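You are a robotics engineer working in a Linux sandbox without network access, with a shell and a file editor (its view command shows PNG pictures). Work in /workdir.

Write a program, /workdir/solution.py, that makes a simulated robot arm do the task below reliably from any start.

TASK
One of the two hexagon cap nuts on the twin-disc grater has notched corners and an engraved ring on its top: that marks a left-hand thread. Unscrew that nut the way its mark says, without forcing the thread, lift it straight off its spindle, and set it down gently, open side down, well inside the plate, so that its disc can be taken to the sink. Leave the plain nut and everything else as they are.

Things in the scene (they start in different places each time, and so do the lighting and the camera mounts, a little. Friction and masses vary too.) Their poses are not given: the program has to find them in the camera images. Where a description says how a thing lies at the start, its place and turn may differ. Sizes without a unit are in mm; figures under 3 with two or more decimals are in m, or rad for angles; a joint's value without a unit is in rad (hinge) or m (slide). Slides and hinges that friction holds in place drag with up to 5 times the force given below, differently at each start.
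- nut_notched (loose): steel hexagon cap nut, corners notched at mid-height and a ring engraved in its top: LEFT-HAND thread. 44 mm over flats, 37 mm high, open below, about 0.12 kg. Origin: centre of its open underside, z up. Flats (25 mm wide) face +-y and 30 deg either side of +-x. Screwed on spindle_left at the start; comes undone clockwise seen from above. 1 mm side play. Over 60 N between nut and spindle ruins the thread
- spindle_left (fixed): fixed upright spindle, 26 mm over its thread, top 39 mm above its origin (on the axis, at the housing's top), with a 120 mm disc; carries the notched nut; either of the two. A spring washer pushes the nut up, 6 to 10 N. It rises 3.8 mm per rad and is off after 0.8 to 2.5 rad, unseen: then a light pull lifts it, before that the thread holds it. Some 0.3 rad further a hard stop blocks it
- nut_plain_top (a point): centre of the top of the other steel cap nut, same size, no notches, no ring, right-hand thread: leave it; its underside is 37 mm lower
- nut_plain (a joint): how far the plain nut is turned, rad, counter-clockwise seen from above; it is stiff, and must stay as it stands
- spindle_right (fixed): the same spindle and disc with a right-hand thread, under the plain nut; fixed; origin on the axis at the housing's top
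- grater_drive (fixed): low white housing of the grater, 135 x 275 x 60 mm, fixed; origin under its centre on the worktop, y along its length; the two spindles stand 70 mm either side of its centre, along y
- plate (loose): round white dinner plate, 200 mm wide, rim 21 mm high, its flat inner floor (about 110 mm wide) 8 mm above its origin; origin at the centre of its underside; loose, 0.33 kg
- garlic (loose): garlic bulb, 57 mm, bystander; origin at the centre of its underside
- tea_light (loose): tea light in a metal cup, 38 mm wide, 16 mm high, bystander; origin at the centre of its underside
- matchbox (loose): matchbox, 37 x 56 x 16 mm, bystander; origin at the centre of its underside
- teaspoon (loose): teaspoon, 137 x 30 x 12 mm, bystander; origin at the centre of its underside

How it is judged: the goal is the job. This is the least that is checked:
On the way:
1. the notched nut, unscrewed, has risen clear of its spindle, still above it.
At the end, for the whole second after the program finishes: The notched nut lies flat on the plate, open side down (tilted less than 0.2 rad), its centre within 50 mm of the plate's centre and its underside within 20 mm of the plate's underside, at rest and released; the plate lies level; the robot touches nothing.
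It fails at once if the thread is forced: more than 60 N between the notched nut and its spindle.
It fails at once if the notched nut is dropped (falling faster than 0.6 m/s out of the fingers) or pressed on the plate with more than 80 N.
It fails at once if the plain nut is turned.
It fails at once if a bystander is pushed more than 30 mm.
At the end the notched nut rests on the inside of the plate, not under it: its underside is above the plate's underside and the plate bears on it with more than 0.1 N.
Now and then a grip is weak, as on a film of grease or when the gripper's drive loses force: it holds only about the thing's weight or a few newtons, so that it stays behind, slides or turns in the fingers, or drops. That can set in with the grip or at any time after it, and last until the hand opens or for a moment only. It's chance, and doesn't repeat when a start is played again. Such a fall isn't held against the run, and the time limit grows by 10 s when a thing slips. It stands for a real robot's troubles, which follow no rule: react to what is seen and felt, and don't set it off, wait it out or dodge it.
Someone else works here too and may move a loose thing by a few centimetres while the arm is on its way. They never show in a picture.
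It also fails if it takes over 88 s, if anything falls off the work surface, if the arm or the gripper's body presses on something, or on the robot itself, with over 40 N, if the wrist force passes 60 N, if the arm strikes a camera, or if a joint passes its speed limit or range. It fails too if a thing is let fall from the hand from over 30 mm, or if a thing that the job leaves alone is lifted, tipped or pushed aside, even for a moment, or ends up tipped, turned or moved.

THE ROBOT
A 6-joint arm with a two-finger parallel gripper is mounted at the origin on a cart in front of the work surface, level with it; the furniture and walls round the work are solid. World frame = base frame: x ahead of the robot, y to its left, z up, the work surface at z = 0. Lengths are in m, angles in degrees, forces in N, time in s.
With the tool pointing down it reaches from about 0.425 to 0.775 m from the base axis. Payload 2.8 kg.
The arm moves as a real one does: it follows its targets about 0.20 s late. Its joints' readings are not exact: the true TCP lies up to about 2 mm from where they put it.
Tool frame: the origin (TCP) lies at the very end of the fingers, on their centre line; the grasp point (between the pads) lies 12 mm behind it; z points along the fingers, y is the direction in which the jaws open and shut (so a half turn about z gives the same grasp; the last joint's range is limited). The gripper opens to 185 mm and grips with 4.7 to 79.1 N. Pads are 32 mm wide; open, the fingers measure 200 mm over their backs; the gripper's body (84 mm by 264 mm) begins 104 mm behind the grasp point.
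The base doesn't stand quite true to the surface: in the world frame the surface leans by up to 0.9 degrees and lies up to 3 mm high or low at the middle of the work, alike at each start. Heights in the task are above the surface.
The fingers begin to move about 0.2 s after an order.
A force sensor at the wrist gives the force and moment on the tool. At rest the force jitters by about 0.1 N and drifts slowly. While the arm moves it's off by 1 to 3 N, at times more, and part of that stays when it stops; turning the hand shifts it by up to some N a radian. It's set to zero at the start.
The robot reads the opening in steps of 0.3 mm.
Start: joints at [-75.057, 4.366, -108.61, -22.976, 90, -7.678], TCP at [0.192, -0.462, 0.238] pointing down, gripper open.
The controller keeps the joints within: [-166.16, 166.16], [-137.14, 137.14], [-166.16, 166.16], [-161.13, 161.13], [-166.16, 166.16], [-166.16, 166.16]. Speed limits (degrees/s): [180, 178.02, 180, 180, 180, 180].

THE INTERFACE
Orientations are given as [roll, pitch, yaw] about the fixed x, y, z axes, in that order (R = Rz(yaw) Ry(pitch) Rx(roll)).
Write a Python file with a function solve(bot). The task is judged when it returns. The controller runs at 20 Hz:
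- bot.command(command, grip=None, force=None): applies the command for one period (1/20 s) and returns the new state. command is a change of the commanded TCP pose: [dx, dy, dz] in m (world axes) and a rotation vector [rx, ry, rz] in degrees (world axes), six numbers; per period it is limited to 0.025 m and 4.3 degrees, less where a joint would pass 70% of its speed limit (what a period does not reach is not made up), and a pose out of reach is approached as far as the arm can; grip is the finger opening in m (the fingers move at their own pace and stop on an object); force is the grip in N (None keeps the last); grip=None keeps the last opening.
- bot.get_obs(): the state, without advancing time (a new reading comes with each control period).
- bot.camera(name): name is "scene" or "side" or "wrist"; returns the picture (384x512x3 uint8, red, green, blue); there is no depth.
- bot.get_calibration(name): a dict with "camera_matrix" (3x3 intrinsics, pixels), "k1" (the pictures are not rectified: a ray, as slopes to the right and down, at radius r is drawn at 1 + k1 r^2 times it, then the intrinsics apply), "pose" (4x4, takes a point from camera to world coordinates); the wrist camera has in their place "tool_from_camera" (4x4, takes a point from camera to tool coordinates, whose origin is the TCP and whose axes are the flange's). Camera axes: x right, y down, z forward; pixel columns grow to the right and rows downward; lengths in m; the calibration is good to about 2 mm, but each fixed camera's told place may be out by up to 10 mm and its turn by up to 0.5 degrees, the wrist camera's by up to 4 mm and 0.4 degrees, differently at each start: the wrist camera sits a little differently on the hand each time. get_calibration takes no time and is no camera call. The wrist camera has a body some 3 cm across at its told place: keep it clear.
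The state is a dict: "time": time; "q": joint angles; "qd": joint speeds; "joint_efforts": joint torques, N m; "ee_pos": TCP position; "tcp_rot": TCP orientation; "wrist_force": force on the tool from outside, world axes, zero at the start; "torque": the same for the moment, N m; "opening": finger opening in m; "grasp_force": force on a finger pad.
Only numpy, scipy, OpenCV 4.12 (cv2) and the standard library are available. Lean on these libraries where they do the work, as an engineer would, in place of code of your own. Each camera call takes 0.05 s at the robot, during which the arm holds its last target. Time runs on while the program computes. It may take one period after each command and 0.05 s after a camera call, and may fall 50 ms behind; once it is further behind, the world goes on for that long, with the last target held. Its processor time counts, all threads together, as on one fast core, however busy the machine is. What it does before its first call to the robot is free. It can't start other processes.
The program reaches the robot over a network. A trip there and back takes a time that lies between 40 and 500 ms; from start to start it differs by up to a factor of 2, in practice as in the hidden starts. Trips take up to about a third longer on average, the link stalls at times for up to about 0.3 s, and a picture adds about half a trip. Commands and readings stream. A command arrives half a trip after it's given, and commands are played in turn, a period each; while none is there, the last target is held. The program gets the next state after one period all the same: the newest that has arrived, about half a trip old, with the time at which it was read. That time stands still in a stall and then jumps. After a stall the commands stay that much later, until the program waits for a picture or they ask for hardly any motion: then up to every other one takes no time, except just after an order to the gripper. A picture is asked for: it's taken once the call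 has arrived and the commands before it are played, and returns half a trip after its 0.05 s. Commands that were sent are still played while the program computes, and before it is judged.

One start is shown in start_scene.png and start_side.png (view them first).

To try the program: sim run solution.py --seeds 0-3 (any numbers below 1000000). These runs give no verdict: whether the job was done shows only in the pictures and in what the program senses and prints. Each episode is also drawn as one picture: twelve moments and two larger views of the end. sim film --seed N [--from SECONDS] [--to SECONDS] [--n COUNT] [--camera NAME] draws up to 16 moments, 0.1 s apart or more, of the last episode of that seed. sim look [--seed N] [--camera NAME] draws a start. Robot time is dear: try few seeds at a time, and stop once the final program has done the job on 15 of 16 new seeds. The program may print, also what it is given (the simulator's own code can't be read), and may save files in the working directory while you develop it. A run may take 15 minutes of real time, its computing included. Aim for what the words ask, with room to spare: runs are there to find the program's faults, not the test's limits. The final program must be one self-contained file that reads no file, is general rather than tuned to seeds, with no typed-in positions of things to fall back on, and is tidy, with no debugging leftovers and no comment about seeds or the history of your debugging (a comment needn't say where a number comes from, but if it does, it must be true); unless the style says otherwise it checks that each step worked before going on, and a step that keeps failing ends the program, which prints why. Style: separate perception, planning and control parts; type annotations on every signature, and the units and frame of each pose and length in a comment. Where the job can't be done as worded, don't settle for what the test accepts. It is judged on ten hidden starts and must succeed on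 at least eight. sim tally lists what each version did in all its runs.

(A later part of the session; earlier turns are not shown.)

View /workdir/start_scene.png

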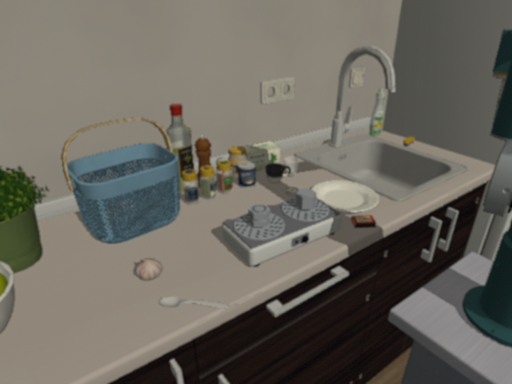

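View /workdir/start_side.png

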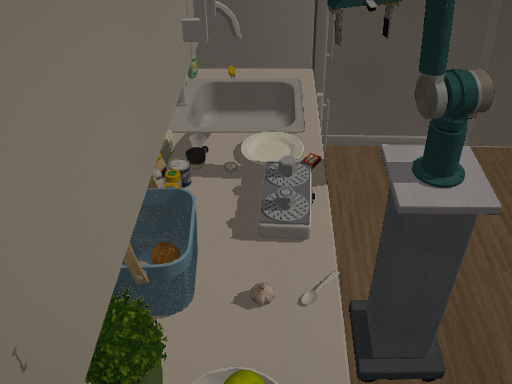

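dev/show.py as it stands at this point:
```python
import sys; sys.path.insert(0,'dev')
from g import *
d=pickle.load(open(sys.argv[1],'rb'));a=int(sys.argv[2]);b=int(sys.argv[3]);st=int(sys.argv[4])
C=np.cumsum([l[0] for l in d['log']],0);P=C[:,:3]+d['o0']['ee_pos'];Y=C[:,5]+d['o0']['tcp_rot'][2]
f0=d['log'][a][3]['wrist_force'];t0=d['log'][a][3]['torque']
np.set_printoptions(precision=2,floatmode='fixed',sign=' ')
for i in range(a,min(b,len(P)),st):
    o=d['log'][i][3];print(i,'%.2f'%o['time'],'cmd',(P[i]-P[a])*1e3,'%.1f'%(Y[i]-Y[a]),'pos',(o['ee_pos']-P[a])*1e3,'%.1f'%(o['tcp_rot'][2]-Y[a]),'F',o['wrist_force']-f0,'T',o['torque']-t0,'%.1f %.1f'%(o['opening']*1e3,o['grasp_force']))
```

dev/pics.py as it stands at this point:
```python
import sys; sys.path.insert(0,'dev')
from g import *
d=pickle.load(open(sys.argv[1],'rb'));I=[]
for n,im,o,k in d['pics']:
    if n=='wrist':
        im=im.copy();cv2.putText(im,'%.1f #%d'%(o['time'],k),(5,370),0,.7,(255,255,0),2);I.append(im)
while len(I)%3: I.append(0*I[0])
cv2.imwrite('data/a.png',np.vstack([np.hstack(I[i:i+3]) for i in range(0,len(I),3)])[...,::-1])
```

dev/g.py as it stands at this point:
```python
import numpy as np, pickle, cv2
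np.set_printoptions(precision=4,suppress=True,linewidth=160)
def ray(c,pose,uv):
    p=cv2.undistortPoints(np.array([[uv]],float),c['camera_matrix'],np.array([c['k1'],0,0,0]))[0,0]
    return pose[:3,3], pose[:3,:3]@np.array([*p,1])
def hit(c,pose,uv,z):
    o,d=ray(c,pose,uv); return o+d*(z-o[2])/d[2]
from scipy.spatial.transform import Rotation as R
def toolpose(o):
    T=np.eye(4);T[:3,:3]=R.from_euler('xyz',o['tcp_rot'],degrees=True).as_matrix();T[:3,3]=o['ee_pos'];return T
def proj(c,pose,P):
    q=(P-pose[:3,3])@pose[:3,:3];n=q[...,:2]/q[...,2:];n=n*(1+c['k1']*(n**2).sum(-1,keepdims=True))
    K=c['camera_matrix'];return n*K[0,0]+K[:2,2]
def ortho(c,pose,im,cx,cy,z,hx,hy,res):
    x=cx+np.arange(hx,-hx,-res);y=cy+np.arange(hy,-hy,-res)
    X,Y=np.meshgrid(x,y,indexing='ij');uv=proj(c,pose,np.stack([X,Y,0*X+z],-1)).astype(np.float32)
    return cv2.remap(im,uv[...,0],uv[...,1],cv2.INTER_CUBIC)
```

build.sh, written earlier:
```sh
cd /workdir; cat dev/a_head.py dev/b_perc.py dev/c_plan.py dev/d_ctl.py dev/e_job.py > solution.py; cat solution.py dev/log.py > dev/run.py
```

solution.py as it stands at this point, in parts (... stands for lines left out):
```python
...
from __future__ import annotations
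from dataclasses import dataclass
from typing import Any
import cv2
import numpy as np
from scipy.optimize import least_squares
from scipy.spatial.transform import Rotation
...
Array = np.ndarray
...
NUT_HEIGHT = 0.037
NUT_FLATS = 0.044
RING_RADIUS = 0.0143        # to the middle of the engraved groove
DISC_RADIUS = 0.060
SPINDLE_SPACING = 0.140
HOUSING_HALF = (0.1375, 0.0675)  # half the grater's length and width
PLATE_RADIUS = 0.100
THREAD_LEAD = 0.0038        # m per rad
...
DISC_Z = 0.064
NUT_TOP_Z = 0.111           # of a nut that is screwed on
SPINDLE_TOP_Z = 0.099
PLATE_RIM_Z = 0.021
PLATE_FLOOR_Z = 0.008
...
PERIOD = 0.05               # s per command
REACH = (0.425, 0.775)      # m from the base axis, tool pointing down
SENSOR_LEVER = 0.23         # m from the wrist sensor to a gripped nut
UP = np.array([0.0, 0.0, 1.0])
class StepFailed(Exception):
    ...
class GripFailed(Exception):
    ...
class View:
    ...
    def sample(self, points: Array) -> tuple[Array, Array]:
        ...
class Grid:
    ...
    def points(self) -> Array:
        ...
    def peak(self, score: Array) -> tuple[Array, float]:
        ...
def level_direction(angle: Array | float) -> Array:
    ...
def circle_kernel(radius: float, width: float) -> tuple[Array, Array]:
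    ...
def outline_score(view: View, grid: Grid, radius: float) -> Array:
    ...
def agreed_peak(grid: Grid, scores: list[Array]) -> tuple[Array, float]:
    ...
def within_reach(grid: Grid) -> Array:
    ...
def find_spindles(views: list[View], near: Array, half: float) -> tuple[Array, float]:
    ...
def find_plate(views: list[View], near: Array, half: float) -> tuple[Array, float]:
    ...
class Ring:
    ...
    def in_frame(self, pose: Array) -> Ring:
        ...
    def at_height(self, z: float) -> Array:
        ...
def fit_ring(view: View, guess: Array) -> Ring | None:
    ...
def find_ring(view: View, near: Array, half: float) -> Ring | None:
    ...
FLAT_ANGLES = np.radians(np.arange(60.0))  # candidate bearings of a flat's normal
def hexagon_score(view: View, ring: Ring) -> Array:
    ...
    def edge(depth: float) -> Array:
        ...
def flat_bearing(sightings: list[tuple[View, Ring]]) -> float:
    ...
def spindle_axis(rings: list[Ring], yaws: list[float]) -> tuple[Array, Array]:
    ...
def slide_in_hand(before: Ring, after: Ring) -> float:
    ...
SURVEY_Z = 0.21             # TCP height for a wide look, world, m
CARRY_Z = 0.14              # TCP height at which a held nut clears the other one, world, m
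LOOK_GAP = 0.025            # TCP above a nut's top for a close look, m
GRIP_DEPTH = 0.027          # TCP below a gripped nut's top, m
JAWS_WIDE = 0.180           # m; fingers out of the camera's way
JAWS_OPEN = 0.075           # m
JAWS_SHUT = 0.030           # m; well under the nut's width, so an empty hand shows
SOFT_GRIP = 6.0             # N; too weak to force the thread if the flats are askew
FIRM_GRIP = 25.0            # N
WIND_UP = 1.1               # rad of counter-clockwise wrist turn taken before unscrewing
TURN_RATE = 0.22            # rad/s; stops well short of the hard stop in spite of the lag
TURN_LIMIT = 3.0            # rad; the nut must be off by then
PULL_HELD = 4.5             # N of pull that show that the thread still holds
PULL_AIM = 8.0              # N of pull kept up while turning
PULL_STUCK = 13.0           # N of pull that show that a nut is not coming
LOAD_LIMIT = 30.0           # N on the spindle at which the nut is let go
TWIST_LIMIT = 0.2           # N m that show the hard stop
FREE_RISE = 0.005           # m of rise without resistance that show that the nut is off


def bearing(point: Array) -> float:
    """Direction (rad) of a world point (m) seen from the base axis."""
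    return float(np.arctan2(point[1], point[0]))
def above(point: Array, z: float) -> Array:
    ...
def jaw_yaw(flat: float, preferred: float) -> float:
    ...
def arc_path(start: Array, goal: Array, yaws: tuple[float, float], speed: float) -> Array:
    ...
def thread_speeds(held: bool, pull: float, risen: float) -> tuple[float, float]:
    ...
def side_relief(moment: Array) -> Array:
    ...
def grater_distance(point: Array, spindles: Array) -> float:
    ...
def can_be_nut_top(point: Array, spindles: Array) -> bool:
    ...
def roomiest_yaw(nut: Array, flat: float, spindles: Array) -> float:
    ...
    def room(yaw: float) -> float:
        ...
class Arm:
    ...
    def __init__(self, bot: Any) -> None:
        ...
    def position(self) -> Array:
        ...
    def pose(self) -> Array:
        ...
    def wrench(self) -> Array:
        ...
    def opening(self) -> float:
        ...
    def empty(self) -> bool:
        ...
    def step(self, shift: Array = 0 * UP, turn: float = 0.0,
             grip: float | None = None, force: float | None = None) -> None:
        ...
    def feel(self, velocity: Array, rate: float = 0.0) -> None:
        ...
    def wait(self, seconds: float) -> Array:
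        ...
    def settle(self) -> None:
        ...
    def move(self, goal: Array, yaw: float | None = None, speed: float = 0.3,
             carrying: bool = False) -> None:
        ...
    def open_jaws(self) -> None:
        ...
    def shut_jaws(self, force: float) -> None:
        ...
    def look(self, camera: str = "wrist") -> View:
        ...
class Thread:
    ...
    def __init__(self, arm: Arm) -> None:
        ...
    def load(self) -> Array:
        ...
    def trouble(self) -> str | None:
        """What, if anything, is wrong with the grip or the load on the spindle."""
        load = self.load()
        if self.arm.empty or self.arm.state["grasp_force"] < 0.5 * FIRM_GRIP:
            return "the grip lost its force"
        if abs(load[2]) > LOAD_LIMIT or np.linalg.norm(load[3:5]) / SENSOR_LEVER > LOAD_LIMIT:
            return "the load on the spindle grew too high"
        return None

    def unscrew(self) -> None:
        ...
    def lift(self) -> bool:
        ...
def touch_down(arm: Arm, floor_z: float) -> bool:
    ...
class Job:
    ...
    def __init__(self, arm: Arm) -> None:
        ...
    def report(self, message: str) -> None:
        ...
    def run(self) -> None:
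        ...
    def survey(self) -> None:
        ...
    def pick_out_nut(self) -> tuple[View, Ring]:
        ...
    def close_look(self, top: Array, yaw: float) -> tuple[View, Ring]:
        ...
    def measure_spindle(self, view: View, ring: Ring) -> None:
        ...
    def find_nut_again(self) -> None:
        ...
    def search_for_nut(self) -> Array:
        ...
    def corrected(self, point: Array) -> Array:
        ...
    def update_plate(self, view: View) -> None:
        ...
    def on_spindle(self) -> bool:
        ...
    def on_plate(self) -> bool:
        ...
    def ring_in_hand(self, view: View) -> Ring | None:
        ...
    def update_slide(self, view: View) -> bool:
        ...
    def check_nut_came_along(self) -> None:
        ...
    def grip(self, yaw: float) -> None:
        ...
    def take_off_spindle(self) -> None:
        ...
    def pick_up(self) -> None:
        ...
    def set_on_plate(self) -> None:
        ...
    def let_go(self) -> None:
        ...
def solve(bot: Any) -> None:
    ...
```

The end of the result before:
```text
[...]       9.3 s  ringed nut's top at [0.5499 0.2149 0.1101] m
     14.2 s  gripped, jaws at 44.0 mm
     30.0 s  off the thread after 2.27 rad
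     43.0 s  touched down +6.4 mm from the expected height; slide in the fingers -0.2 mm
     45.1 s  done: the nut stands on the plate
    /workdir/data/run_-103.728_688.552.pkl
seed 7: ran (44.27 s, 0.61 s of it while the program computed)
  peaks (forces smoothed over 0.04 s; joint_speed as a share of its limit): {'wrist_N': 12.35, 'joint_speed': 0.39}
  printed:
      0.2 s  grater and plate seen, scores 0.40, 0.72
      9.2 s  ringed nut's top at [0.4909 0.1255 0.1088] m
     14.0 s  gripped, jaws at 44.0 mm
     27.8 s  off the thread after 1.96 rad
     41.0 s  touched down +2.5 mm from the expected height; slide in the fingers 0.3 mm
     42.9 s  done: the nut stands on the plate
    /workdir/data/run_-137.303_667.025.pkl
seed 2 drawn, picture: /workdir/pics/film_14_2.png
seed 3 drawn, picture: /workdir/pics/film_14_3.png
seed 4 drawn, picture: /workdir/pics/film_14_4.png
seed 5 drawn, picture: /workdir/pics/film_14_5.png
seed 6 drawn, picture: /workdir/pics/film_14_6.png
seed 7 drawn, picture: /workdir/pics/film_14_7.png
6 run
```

```bash
cd /workdir; python3 dev/show.py data/run_-117.440_672.681.pkl 215 360 7; echo; python3 dev/show.py data/run_-111.425_682.405.pkl 212 260 3; python3 dev/pics.py data/run_-117.440_672.681.pkl
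cat > dev/ends.py <<'E'
import sys,cv2,numpy as np
I=[cv2.resize(cv2.imread(f)[675:],None,fx=.62,fy=.62,interpolation=cv2.INTER_AREA) for f in sys.argv[1:]]
if len(I)%2:I.append(0*I[0])
cv2.imwrite('data/b.png',np.vstack([np.hstack(I[i:i+2]) for i in range(0,len(I),2)]))
E
python3 dev/ends.py pics/film_14_*.png
```

View /workdir/data/b.png

View /workdir/pics/film_14_3.png

```text
215 12.69 cmd [ 0.00  0.00  0.00] 0.0 pos [-1.46 -2.34 -0.29] 0.0 F [ 0.00  0.00  0.00] T [ 0.00  0.00  0.00] 74.9 0.0
222 13.04 cmd [ 0.00  0.00  0.00] 0.0 pos [-0.66 -1.91  0.68] 0.0 F [ 0.06 -0.11 -0.03] T [ 0.01  0.00 -0.02] 74.9 0.0
229 13.39 cmd [ 0.00  0.00  0.00] 0.0 pos [-0.48 -1.83  0.87] 0.0 F [-0.02 -0.13 -0.26] T [ 0.01 -0.00 -0.00] 49.9 0.0
236 13.74 cmd [ 0.00  0.00  0.00] 0.0 pos [-0.49 -1.84  0.89] 0.0 F [ 1.00  0.20 -0.00] T [ 0.08 -0.24 -0.02] 44.0 6.0
243 14.10 cmd [ 0.00  0.00  0.00] 0.0 pos [-0.52 -1.84  0.86] 0.0 F [ 0.53  0.01  0.08] T [ 0.03 -0.15 -0.02] 44.0 18.2
250 14.65 cmd [ 0.00  0.00  0.08] 0.0 pos [-0.54 -1.82  0.86] 0.0 F [ 0.65 -0.03 -0.02] T [ 0.03 -0.16 -0.03] 44.0 18.2
257 15.00 cmd [ 0.00  0.00  0.36] 0.0 pos [-0.52 -1.84  0.86] 0.0 F [ 0.82  0.23 -0.45] T [ 0.07 -0.24 -0.02] 44.0 18.2
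264 15.36 cmd [ 0.00  0.00  0.64] 0.0 pos [-0.54 -1.86  1.25] 0.0 F [ 1.31  0.62 -1.52] T [ 0.20 -0.35 -0.02] 44.0 18.2
271 15.71 cmd [ 0.00  0.00  0.92] 0.0 pos [-0.59 -1.86  1.49] 0.0 F [ 2.27  0.96 -1.65] T [ 0.30 -0.54 -0.03] 44.0 18.2
278 16.05 cmd [ 0.00  0.00  1.20] 0.0 pos [-0.55 -1.86  1.77] 0.0 F [ 1.25  0.38 -1.67] T [ 0.16 -0.28 -0.03] 44.0 18.2
285 16.40 cmd [ 0.00  0.00  1.48] 0.0 pos [-0.52 -1.86  2.07] 0.0 F [ 0.94  0.20 -1.54] T [ 0.14 -0.25 -0.04] 44.0 18.2
292 16.75 cmd [ 0.00  0.00  1.76] 0.0 pos [-0.52 -1.83  2.38] 0.0 F [ 0.94  0.22 -1.62] T [ 0.12 -0.23 -0.03] 44.0 18.2
299 17.11 cmd [ 0.00  0.00  2.46] 0.0 pos [-0.52 -1.87  2.76] 0.0 F [ 0.98  0.33 -1.52] T [ 0.12 -0.20 -0.02] 44.0 18.2
306 17.45 cmd [ 0.00  0.00  3.16] 0.0 pos [-0.53 -1.83  3.44] 0.0 F [ 0.76  0.25 -1.65] T [ 0.11 -0.17 -0.03] 44.0 18.2
313 17.80 cmd [ 0.00  0.00  3.86] 0.0 pos [-0.55 -1.83  4.11] 0.0 F [ 0.67  0.31 -1.47] T [ 0.09 -0.17 -0.04] 44.0 18.2
320 18.16 cmd [ 0.00  0.00  4.56] 0.0 pos [-0.40 -2.05  4.83] -0.0 F [ 0.45  0.11 -1.41] T [ 0.12 -0.09 -0.02] 44.0 18.2
327 18.50 cmd [ 0.00  0.00  5.26] 0.0 pos [-0.38 -2.10  5.52] -0.0 F [ 0.56 -0.04 -1.58] T [ 0.06 -0.10 -0.02] 44.0 18.2
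334 19.04 cmd [ 0.00  0.00  5.66] 0.0 pos [-0.37 -2.08  6.45] -0.0 F [ 0.26 -0.10 -1.58] T [ 0.01 -0.04 -0.03] 44.0 18.2
341 19.39 cmd [ 0.00  0.00  5.66] 0.0 pos [-0.13 -1.95  6.86] -0.0 F [ 0.16 -0.19  0.09] T [-0.00 -0.01 -0.01] 72.7 0.0
348 19.73 cmd [  0.00   0.00  24.54] 0.0 pos [-0.53 -2.16  8.62] -0.0 F [ 0.15 -0.18 -0.20] T [ 0.00 -0.00 -0.00] 74.9 0.0
355 20.08 cmd [  0.00   0.00  53.77] 0.0 pos [-0.15 -1.95 32.70] -0.0 F [ 0.12  0.08 -0.20] T [ 0.00 -0.00  0.01] 74.9 0.0

212 12.49 cmd [ 0.00  0.00  0.00] 0.0 pos [-0.54 -0.58  0.27] 0.0 F [ 0.00  0.00  0.00] T [ 0.00  0.00  0.00] 74.9 0.0
215 12.65 cmd [ 0.00  0.00  0.00] 0.0 pos [-0.13 -0.39  0.65] 0.0 F [ 0.16  0.29  0.22] T [ 0.00  0.00  0.02] 74.9 0.0
218 12.80 cmd [ 0.00  0.00  0.00] 0.0 pos [-0.01 -0.32  0.77] 0.0 F [ 0.04  0.07  0.14] T [ 0.01  0.00  0.00] 74.9 0.0
221 12.95 cmd [ 0.00  0.00  0.00] 0.0 pos [ 0.04 -0.32  0.80] 0.0 F [-0.11  0.08  0.14] T [-0.01  0.01 -0.00] 60.5 0.0
224 13.10 cmd [ 0.00  0.00  0.00] 0.0 pos [ 0.06 -0.30  0.84] 0.0 F [ 1.32  0.87 -0.07] T [ 0.18 -0.34 -0.00] 44.0 6.0
227 13.25 cmd [ 0.00  0.00  0.00] 0.0 pos [ 0.05 -0.32  0.83] 0.0 F [ 1.34  0.87  0.03] T [ 0.16 -0.35 -0.02] 44.0 6.0
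230 13.39 cmd [ 0.00  0.00  0.00] 0.0 pos [-0.05 -0.33  0.77] 0.0 F [-1.01  0.30  1.95] T [ 0.00  0.22 -0.01] 44.0 25.0
233 13.55 cmd [ 0.00  0.00  0.00] 0.0 pos [-0.07 -0.34  0.76] 0.0 F [-1.29  0.11  2.10] T [-0.02  0.31 -0.01] 44.0 25.0
236 13.70 cmd [ 0.00  0.00  0.00] 0.0 pos [-0.08 -0.35  0.76] 0.0 F [-1.37  0.18  2.07] T [-0.01  0.31 -0.02] 44.0 25.0
239 13.85 cmd [ 0.00  0.00  0.00] 0.0 pos [-0.08 -0.36  0.73] 0.0 F [-0.49  0.43  1.14] T [ 0.07  0.08 -0.02] 44.0 15.2
242 14.00 cmd [ 0.00  0.00  0.00] 0.0 pos [-0.10 -0.36  0.72] 0.0 F [-0.55  0.37  1.06] T [ 0.05  0.10 -0.02] 44.0 9.3
245 14.32 cmd [ 0.00  0.00  0.00] 0.0 pos [-0.06 -0.36  0.76] 0.0 F [-0.44  0.37  0.90] T [ 0.03  0.09 -0.01] 44.0 9.2
248 14.47 cmd [ 0.00  0.00  0.00] 0.0 pos [-0.10 -0.37  0.73] 0.0 F [ 0.08  0.19  0.18] T [ 0.02 -0.01 -0.01] 45.2 0.0
251 14.62 cmd [ 0.00  0.00  0.00] 0.0 pos [-0.07 -0.39  0.72] 0.0 F [ 0.01  0.25  0.36] T [ 0.01 -0.01  0.00] 67.4 0.0
254 14.78 cmd [ 0.00  0.00  1.76] 0.0 pos [-0.06 -0.37  0.75] 0.0 F [-0.04  0.11  0.28] T [ 0.00  0.00  0.00] 74.6 0.0
257 14.92 cmd [  0.00   0.00  10.33] 0.0 pos [-0.36 -0.49  0.75] 0.0 F [ 0.10  0.10 -0.31] T [-0.00  0.01  0.01] 74.9 0.0
```

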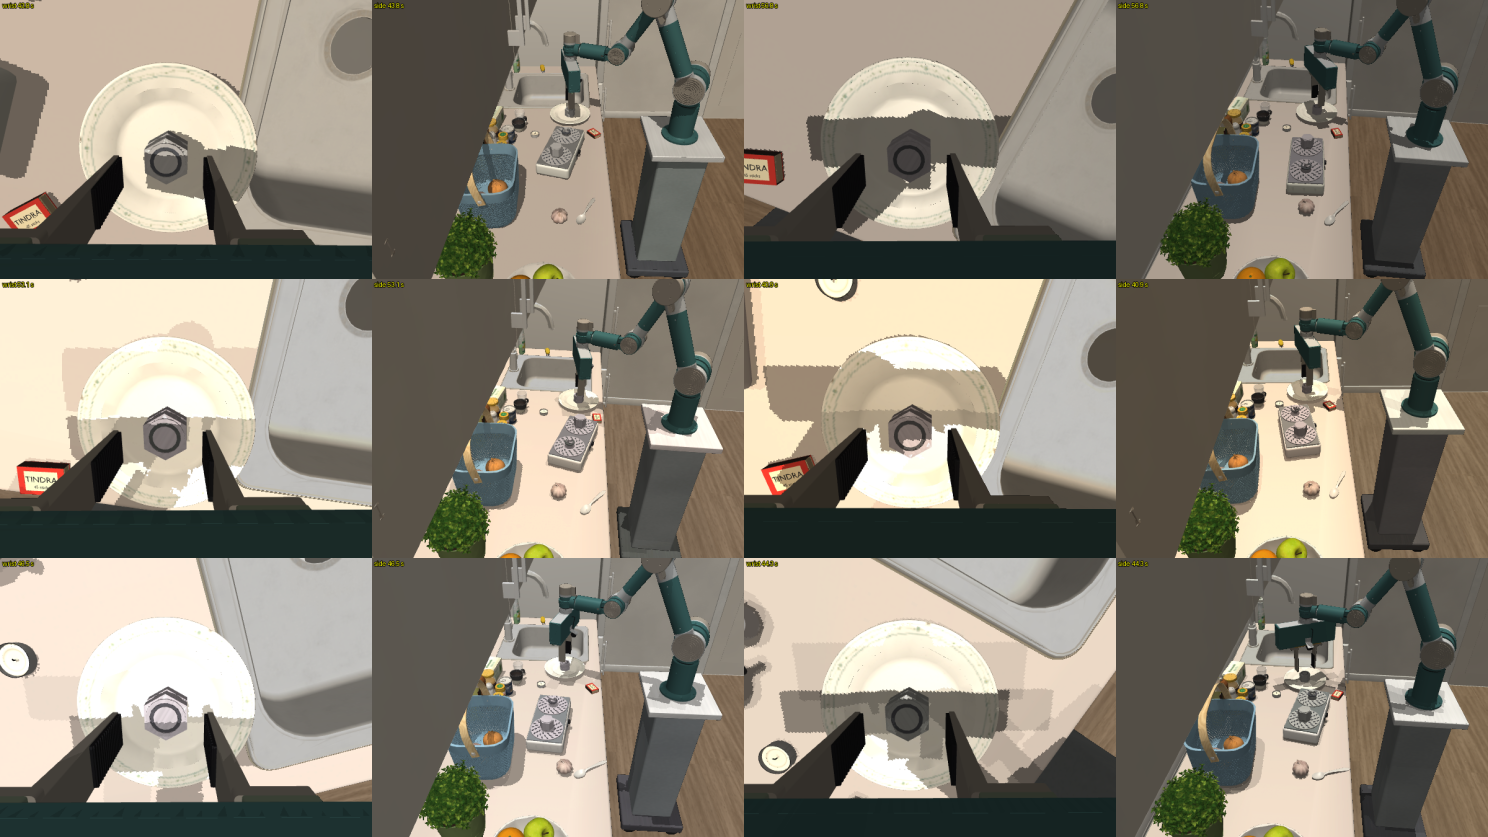

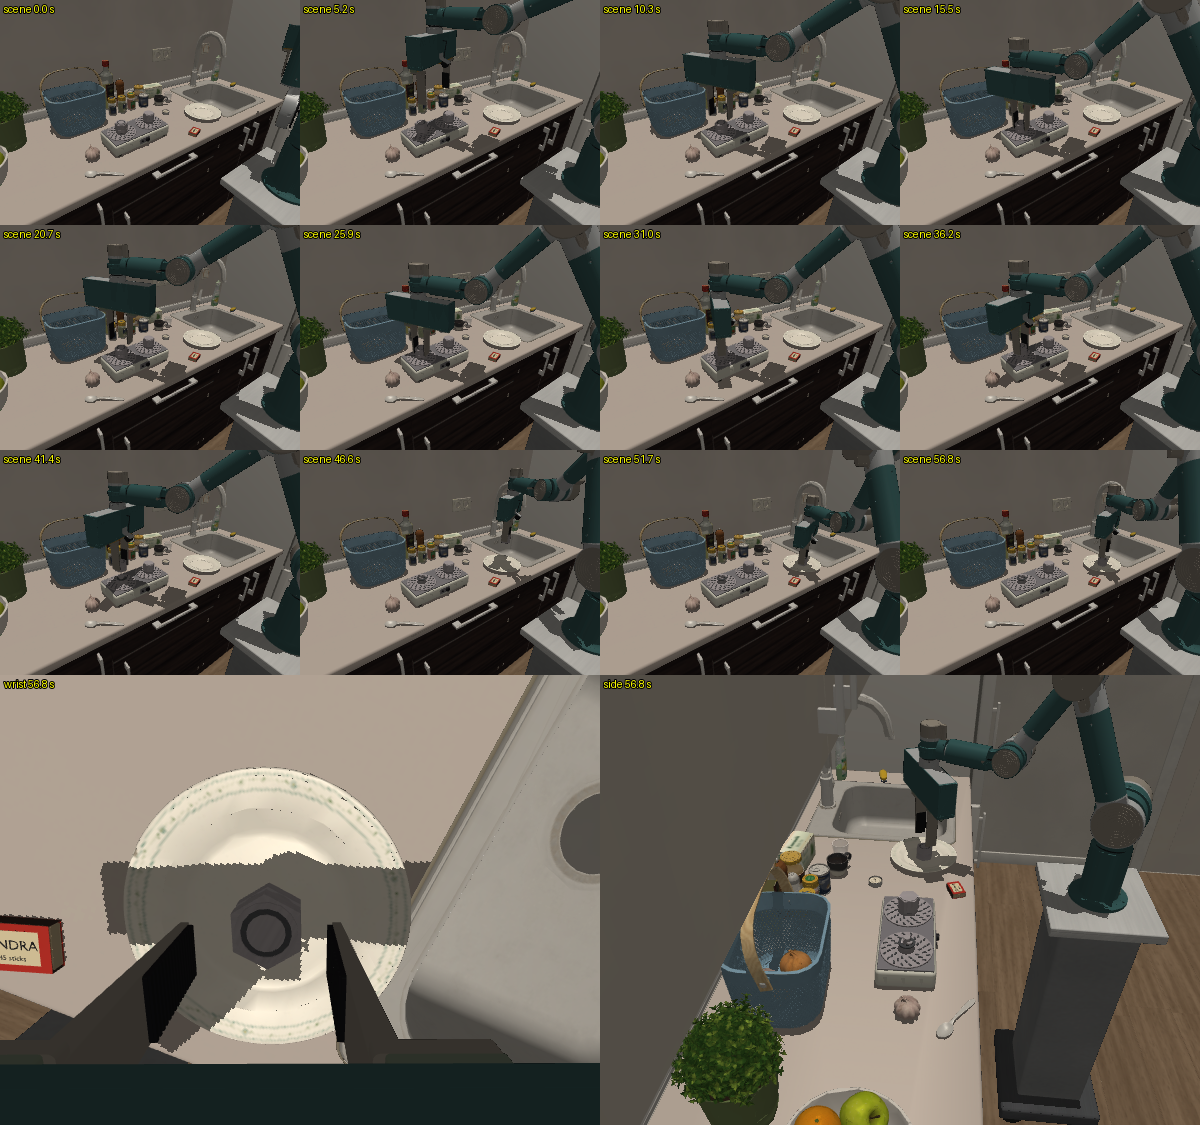

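```bash
cd /workdir; sed -i 's/< 0.5 \* FIRM_GRIP/< 0.8 * FIRM_GRIP/' dev/d_ctl.py; sh dev/build.sh
cat > dev/inj.py <<'E'

_step=Arm.step; _S={'n':0,'lifted':False}
def _inj(self,shift=0*UP,turn=0.0,grip=None,force=None):
    holding=abs(self.opening-.044)<.002 and self.state['grasp_force']>20
    if _S['n']==0 and holding and COND(self): _S['n']=1; grip=.048; print('inject',self.state['time'],self.position)
    elif 0<_S['n']<100:
        _S['n']+=1
        if _S['n']==8: grip=JAWS_SHUT; _S['n']=100
    _step(self,shift,turn,grip,force)
Arm.step=_inj
E
(cat solution.py; echo "COND=lambda a:a.target[2]>.135 and a.target[1]<.07"; cat dev/inj.py dev/log.py) > dev/i1.py
(cat solution.py; echo "COND=lambda a:a.target[2]>.098"; cat dev/inj.py dev/log.py) > dev/i2.py
(cat solution.py; cat <<'E'

_ts=thread_speeds; _B={'blind':True}
def thread_speeds(held,pull,risen):
    return (TURN_RATE*THREAD_LEAD,TURN_RATE) if _B['blind'] and pull<PULL_HELD and risen>0.0008 else _ts(held,pull,risen)
_st=Arm.step
def _s2(self,shift=0*UP,turn=0.0,grip=None,force=None):
    if turn==0.015: _B['blind']=False
    _st(self,shift,turn,grip,force)
Arm.step=_s2
E
cat dev/log.py) > dev/i3.py
sim run dev/i1.py --seeds 5; sim run dev/i2.py --seeds 0;  sim run dev/i3.py --seeds 2
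```

```text
seed 5: ran (37.64 s, 1.29 s of it while the program computed)
  peaks (forces smoothed over 0.04 s; joint_speed as a share of its limit): {'wrist_N': 13.48, 'joint_speed': 0.39}
  printed:
      0.2 s  grater and plate seen, scores 0.44, 0.79
      8.9 s  ringed nut's top at [0.5577 0.1302 0.1119] m
     13.7 s  gripped, jaws at 44.0 mm
     23.1 s  off the thread after 0.85 rad
    inject 27.4583 [0.5595 0.1082 0.1431]
     28.2 s  the nut fell out of the fingers; looking for the nut again
     36.0 s  stopped: the nut is not to be seen upright; it may have tipped over
    /workdir/data/run_-113.506_687.286.pkl
seed 5 drawn, picture: /workdir/pics/film_15_5.png
1 run
seed 0: ran (58.01 s, 0.65 s of it while the program computed)
  peaks (forces smoothed over 0.04 s; joint_speed as a share of its limit): {'wrist_N': 13.43, 'joint_speed': 0.39}
  printed:
      0.4 s  grater and plate seen, scores 0.39, 0.69
      8.6 s  ringed nut's top at [0.5608 0.235  0.1129] m
     13.5 s  gripped, jaws at 44.0 mm
     23.9 s  off the thread after 1.02 rad
    inject 24.6 [0.5607 0.235  0.0966]
     26.2 s  the grip lost its force; looking for the nut again
     35.5 s  gripped, jaws at 44.0 mm
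     39.8 s  off the thread after 1.02 rad
     54.6 s  touched down +3.0 mm from the expected height; slide in the fingers -0.1 mm
     56.6 s  done: the nut stands on the plate
    /workdir/data/run_-122.319_657.102.pkl
seed 0 drawn, picture: /workdir/pics/film_16_0.png
1 run
seed 2: ran (44.4 s, 0.82 s of it while the program computed)
  peaks (forces smoothed over 0.04 s; joint_speed as a share of its limit): {'wrist_N': 12.44, 'joint_speed': 0.39}; upsets: ['plate was moved 19 mm at 32.0 s']
  printed:
      0.2 s  grater and plate seen, scores 0.38, 0.67
      8.7 s  ringed nut's top at [0.5132 0.1026 0.1096] m
     13.5 s  gripped, jaws at 44.0 mm
     27.1 s  off the thread after 1.95 rad
     41.0 s  touched down +2.6 mm from the expected height; slide in the fingers 0.0 mm
     43.0 s  done: the nut stands on the plate
    /workdir/data/run_-128.280_660.064.pkl
seed 2 drawn, picture: /workdir/pics/film_17_2.png
1 run
```

```bash
cd /workdir; python3 dev/show.py data/run_-128.280_660.064.pkl 215 520 1 | tail -n +180 | awk 'NR%5==0'; python3 dev/pics.py data/run_-113.506_687.286.pkl
```

View /workdir/data/a.png

```text
398 21.49 cmd [ 0.00  0.00  6.35] -92.0 pos [ 0.14 -0.47  6.89] -88.0 F [ 2.74  0.61 -7.26] T [ 0.06 -0.25 -0.03] 44.0 25.0
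403 21.74 cmd [ 0.00  0.00  6.58] -94.5 pos [ 0.46 -0.43  7.47] -91.1 F [ 0.93  0.56 -2.69] T [ 0.06  0.17 -0.06] 44.0 25.0
408 21.99 cmd [ 0.00  0.00  6.78] -94.5 pos [ 0.68 -0.43  7.98] -93.9 F [ 1.14  0.24 -0.07] T [ 0.05  0.19 -0.05] 44.0 25.0
413 22.24 cmd [ 0.00  0.00  6.98] -94.5 pos [ 0.58 -0.44  8.01] -94.5 F [ 2.11  0.50  0.48] T [ 0.05 -0.06 -0.03] 44.0 25.0
418 22.49 cmd [ 0.00  0.00  7.19] -97.1 pos [ 0.43 -0.43  8.05] -94.8 F [ 2.57  0.58  0.81] T [ 0.07 -0.24 -0.03] 44.0 25.0
423 22.74 cmd [ 0.00  0.00  7.40] -100.2 pos [ 0.32 -0.44  8.17] -96.9 F [ 2.55  0.36  1.60] T [ 0.06 -0.23 -0.01] 44.0 25.0
428 22.99 cmd [ 0.00  0.00  7.61] -103.4 pos [ 0.12 -0.44  8.19] -99.9 F [ 2.16  0.45  1.27] T [ 0.06 -0.15 -0.01] 44.0 25.0
433 23.24 cmd [ 0.00  0.00  7.82] -106.5 pos [-0.04 -0.46  8.26] -103.1 F [ 2.48  0.41  1.36] T [ 0.07 -0.16 -0.01] 44.0 25.0
438 23.49 cmd [ 0.00  0.00  8.02] -109.7 pos [ 0.16 -0.45  8.60] -106.2 F [ 2.36  0.35  1.44] T [ 0.08 -0.10 -0.01] 44.0 25.0
443 23.74 cmd [ 0.00  0.00  8.23] -112.8 pos [ 0.14 -0.45  8.81] -109.4 F [ 2.73  0.50  1.30] T [ 0.05 -0.17 -0.01] 44.0 25.0
448 23.99 cmd [ 0.00  0.00  8.44] -116.0 pos [ 0.12 -0.46  9.00] -112.5 F [ 2.84 -0.43  0.72] T [-0.12 -0.26 -0.00] 44.0 25.0
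453 24.24 cmd [ 0.00  0.00  8.65] -119.1 pos [ 0.29 -0.66  9.29] -115.7 F [ 5.24 -2.25 -0.59] T [-0.57 -0.80  0.13] 44.0 25.0
458 24.49 cmd [ 0.00  0.00  8.74] -117.8 pos [ 0.20 -0.67  9.35] -118.7 F [ 8.05 -2.78 -3.65] T [-0.63 -1.47  0.56] 44.0 25.0
463 24.74 cmd [ 0.00  0.00  8.74] -113.5 pos [ 0.18 -0.66  9.40] -118.1 F [ 6.32 -2.81 -2.38] T [-0.70 -1.09  0.27] 44.0 25.0
468 24.99 cmd [ 0.00  0.00  8.74] -111.8 pos [ 0.14 -0.66  9.56] -114.1 F [ 3.15 -1.70  0.34] T [-0.57 -0.28 -0.00] 44.0 25.0
473 25.23 cmd [ 0.00  0.00  8.74] -111.8 pos [ 0.11 -0.61  9.56] -112.1 F [ 2.12 -0.43  0.71] T [-0.14  0.01 -0.02] 44.0 25.0
478 25.49 cmd [ 0.00  0.00  9.04] -111.8 pos [ 0.10 -0.59  9.56] -111.8 F [ 1.95 -0.40  0.62] T [-0.11  0.00 -0.03] 44.0 25.0
483 25.74 cmd [ 0.00  0.00  9.54] -111.8 pos [ 0.04 -0.60  9.64] -111.8 F [ 2.54 -0.17  0.68] T [-0.08 -0.16 -0.02] 44.0 25.0
488 25.99 cmd [  0.00   0.00  10.04] -111.8 pos [-0.19 -0.64 10.07] -111.8 F [ 2.32 -0.60  0.26] T [-0.14 -0.06 -0.02] 44.0 25.0
493 26.24 cmd [  0.00   0.00  10.54] -111.8 pos [-0.01 -0.50 10.67] -111.8 F [ 2.22 -0.61 -0.01] T [-0.15 -0.02 -0.02] 44.0 25.0
498 26.49 cmd [  0.00   0.00  11.04] -111.8 pos [ 0.02 -0.47 11.21] -111.8 F [ 1.97 -0.60 -0.37] T [-0.13 -0.04 -0.02] 44.0 25.0
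503 26.74 cmd [  0.00   0.00  11.54] -111.8 pos [ 0.06 -0.46 11.73] -111.8 F [ 2.12 -0.73 -0.60] T [-0.10 -0.02 -0.03] 44.0 25.0
508 26.99 cmd [  0.00   0.00  12.04] -111.8 pos [ 0.05 -0.45 12.22] -111.8 F [ 1.92 -0.34 -0.93] T [-0.08 -0.03 -0.02] 44.0 25.0
513 27.39 cmd [  0.00   0.00  12.84] -111.8 pos [ 0.05 -0.47 12.84] -111.8 F [ 2.06 -0.32 -1.42] T [-0.06 -0.05 -0.01] 44.0 25.0
518 27.64 cmd [  0.00   0.00  14.14] -111.8 pos [ 0.01 -0.47 13.59] -111.8 F [ 2.35 -0.43 -1.68] T [-0.08 -0.07 -0.02] 44.0 25.0
```

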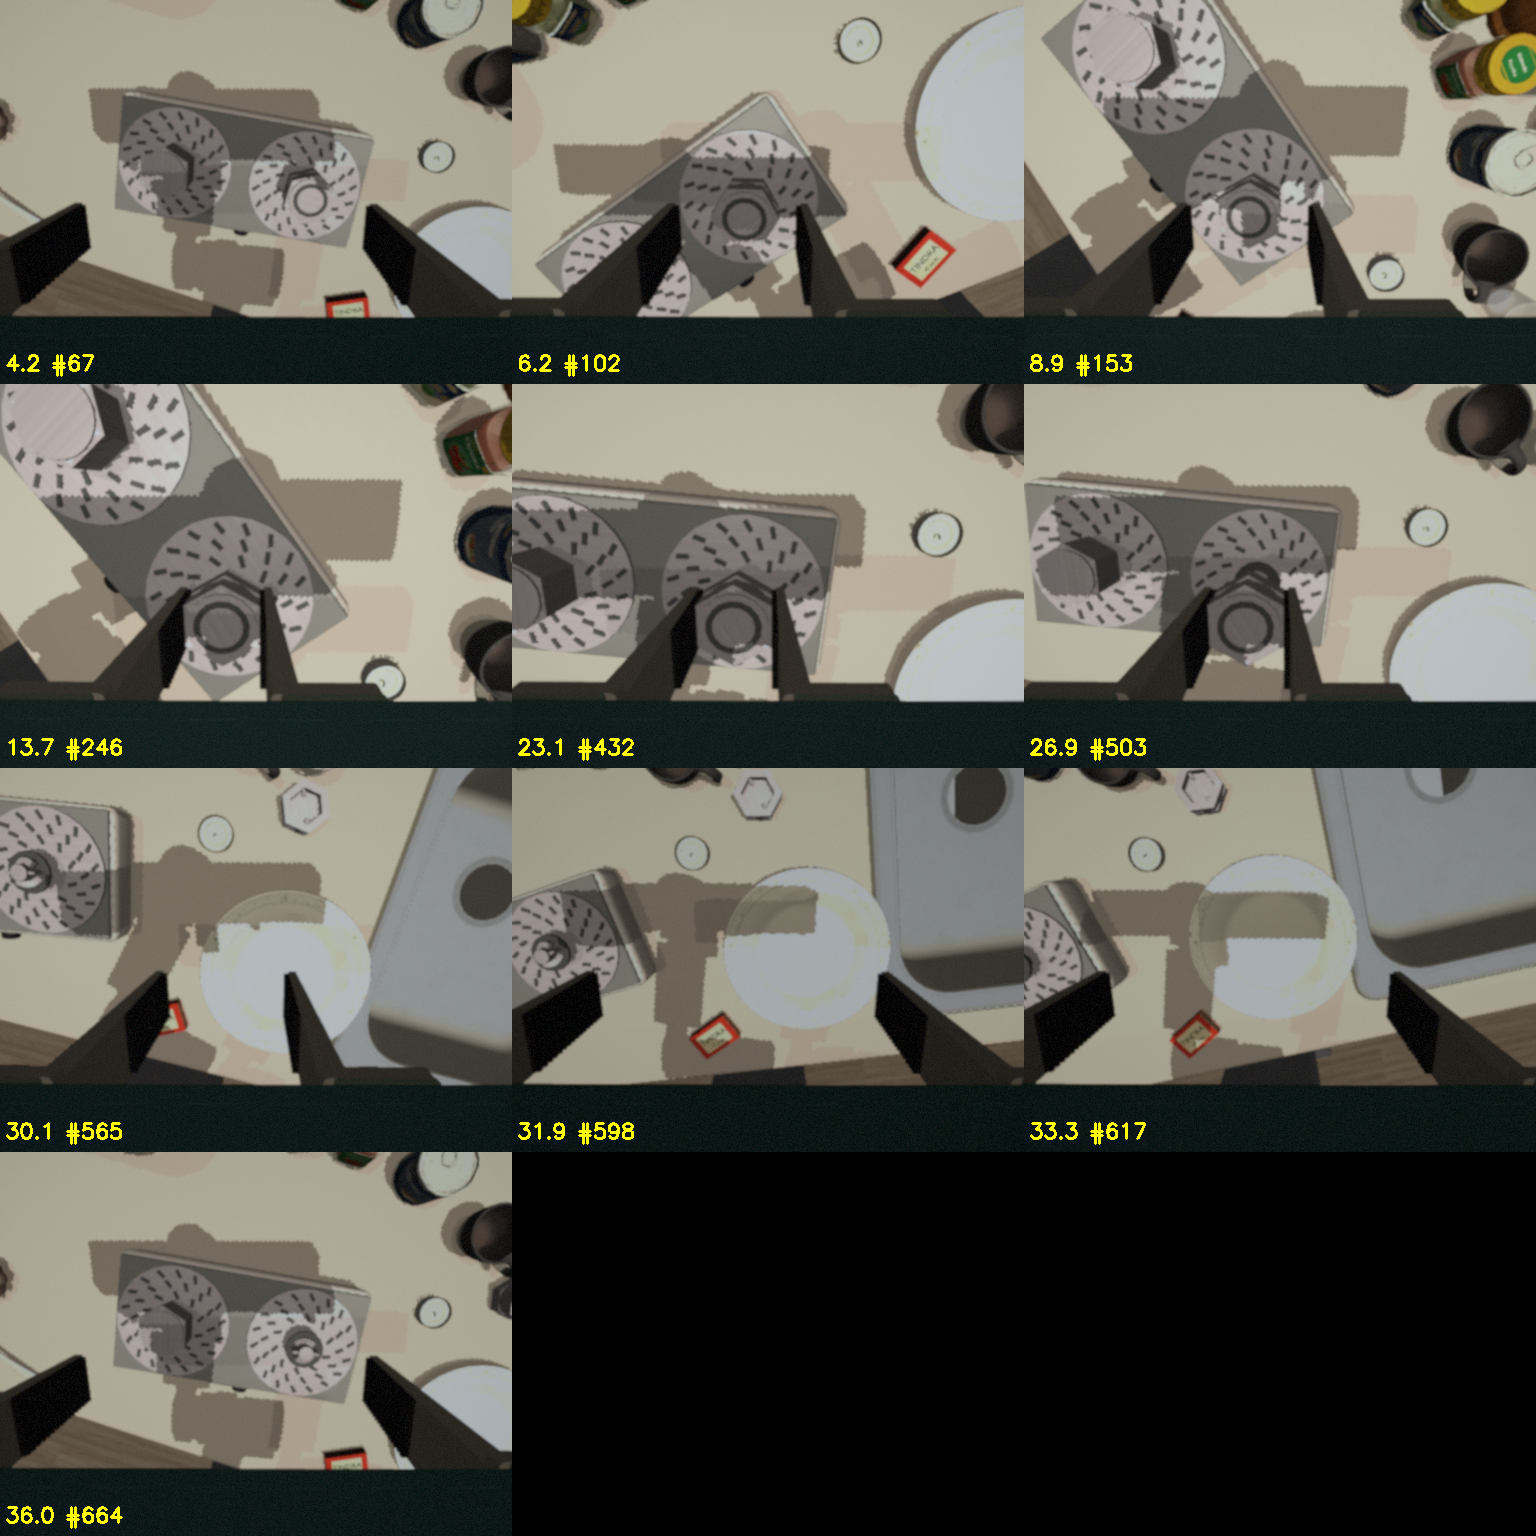

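```bash
cd /workdir; cat > dev/t4.py <<'E'
import sys,glob; sys.path.insert(0,'dev')
from g import *
exec(open('solution.py').read())
for f in sorted(glob.glob('data/run_*.pkl')):
    d=pickle.load(open(f,'rb'));c=d['cal']['wrist'];out=[]
    W=[(View(np.float32(im),c['camera_matrix'],c['k1'],toolpose(o)@c['tool_from_camera']),o) for n,im,o,k in d['pics'] if n=='wrist']
    for v,o in W:
        if o['ee_pos'][1]<-.05:
            p,s=find_plate([v],o['ee_pos'],.09);out.append('%.2f(%.0f,%.0f)'%(s,p[0]*1e3,p[1]*1e3))
    v,o=W[0];s=find_spindles([v],o['ee_pos'],.19)[1]
    L=[l for l in d['log'] if l[0][5]<-.6 and l[0][5]>-.65 and l[3]['grasp_force']>20]
    i0=[i for i,l in enumerate(d['log']) if l[2]==6.0][0]
    tz=np.array([l[3]['torque'][2] for l in L])-d['log'][i0][3]['torque'][2]
    print(f[9:17],'discs %.2f'%s,'tz %.2f %.2f'%(tz.min(),tz.max()),out)
E
python3 dev/t4.py
sed -i 's/^TWIST_LIMIT = 0.2 /TWIST_LIMIT = 0.15/' dev/c_plan.py; sh dev/build.sh
(cat solution.py; echo "COND=lambda a:a.target[2]>.135 and a.target[1]<.08"; cat dev/inj.py dev/log.py) > dev/i1.py
(cat solution.py; cat <<'E'

_up=Job.update_plate; _B={'on':True}
def _up2(self,view):
    _up(self,view)
    if self.arm.opening>.06: _B['on']=False
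    if _B['on']: self.plate=self.plate+np.array([0.01,0.031,0])
Job.update_plate=_up2
E
cat dev/log.py) > dev/i4.py
sim run dev/i1.py --seeds 4; sim run dev/i4.py --seeds 5
```

```text
-103.728 discs 0.56 tz -0.04 0.16 ['0.56(517,-141)', '0.58(517,-141)', '0.52(517,-140)']
-104.414 discs 0.35 tz -0.09 0.02 ['0.55(468,-148)', '0.56(469,-149)', '0.51(468,-147)']
-111.425 discs 0.42 tz -0.05 0.03 ['0.51(465,-133)', '0.53(467,-132)', '0.58(465,-132)']
-113.506 discs 0.45 tz -0.09 0.01 ['0.60(512,-134)', '0.72(512,-134)', '0.75(510,-135)']
-117.440 discs 0.29 tz -0.05 0.02 ['0.53(492,-127)', '0.56(494,-128)', '0.48(494,-127)']
-122.319 discs 0.35 tz -0.04 0.03 ['0.54(475,-145)', '0.59(475,-144)', '0.51(474,-145)']
-128.280 discs 0.45 tz -0.06 0.26 ['0.45(498,-150)', '0.61(496,-150)', '0.56(497,-150)']
-137.303 discs 0.45 tz -0.09 0.02 ['0.53(535,-93)', '0.56(536,-94)', '0.54(535,-92)']
seed 4: ran (49.19 s, 1.4 s of it while the program computed)
  peaks (forces smoothed over 0.04 s; joint_speed as a share of its limit): {'wrist_N': 13.55, 'joint_speed': 0.39}
  printed:
      0.3 s  grater and plate seen, scores 0.42, 0.80
      8.9 s  ringed nut's top at [0.4889 0.2846 0.1054] m
     13.9 s  gripped, jaws at 44.0 mm
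     13.9 s  the grip lost its force; looking for the nut again
     20.6 s  gripped, jaws at 44.0 mm
     33.3 s  off the thread after 1.68 rad
    inject 38.4917 [0.5163 0.175  0.1409]
     39.4 s  the nut fell out of the fingers; looking for the nut again
     47.6 s  stopped: the nut is not to be seen upright; it may have tipped over
    /workdir/data/run_-111.425_682.405.pkl
seed 4 drawn, picture: /workdir/pics/film_18_4.png
1 run
seed 5: ran (63.0 s, 0.78 s of it while the program computed)
  peaks (forces smoothed over 0.04 s; joint_speed as a share of its limit): {'wrist_N': 13.23, 'joint_speed': 0.39}
  printed:
      0.2 s  grater and plate seen, scores 0.44, 0.79
      9.1 s  ringed nut's top at [0.5576 0.1301 0.1117] m
     13.8 s  gripped, jaws at 44.0 mm
     23.2 s  off the thread after 0.82 rad
     37.5 s  touched down +1.3 mm from the expected height; slide in the fingers -0.0 mm
     47.5 s  gripped, jaws at 44.0 mm
     59.7 s  touched down +1.0 mm from the expected height; slide in the fingers 0.0 mm
     61.6 s  done: the nut stands on the plate
    /workdir/data/run_-113.506_687.286.pkl
seed 5 drawn, picture: /workdir/pics/film_19_5.png
1 run
```

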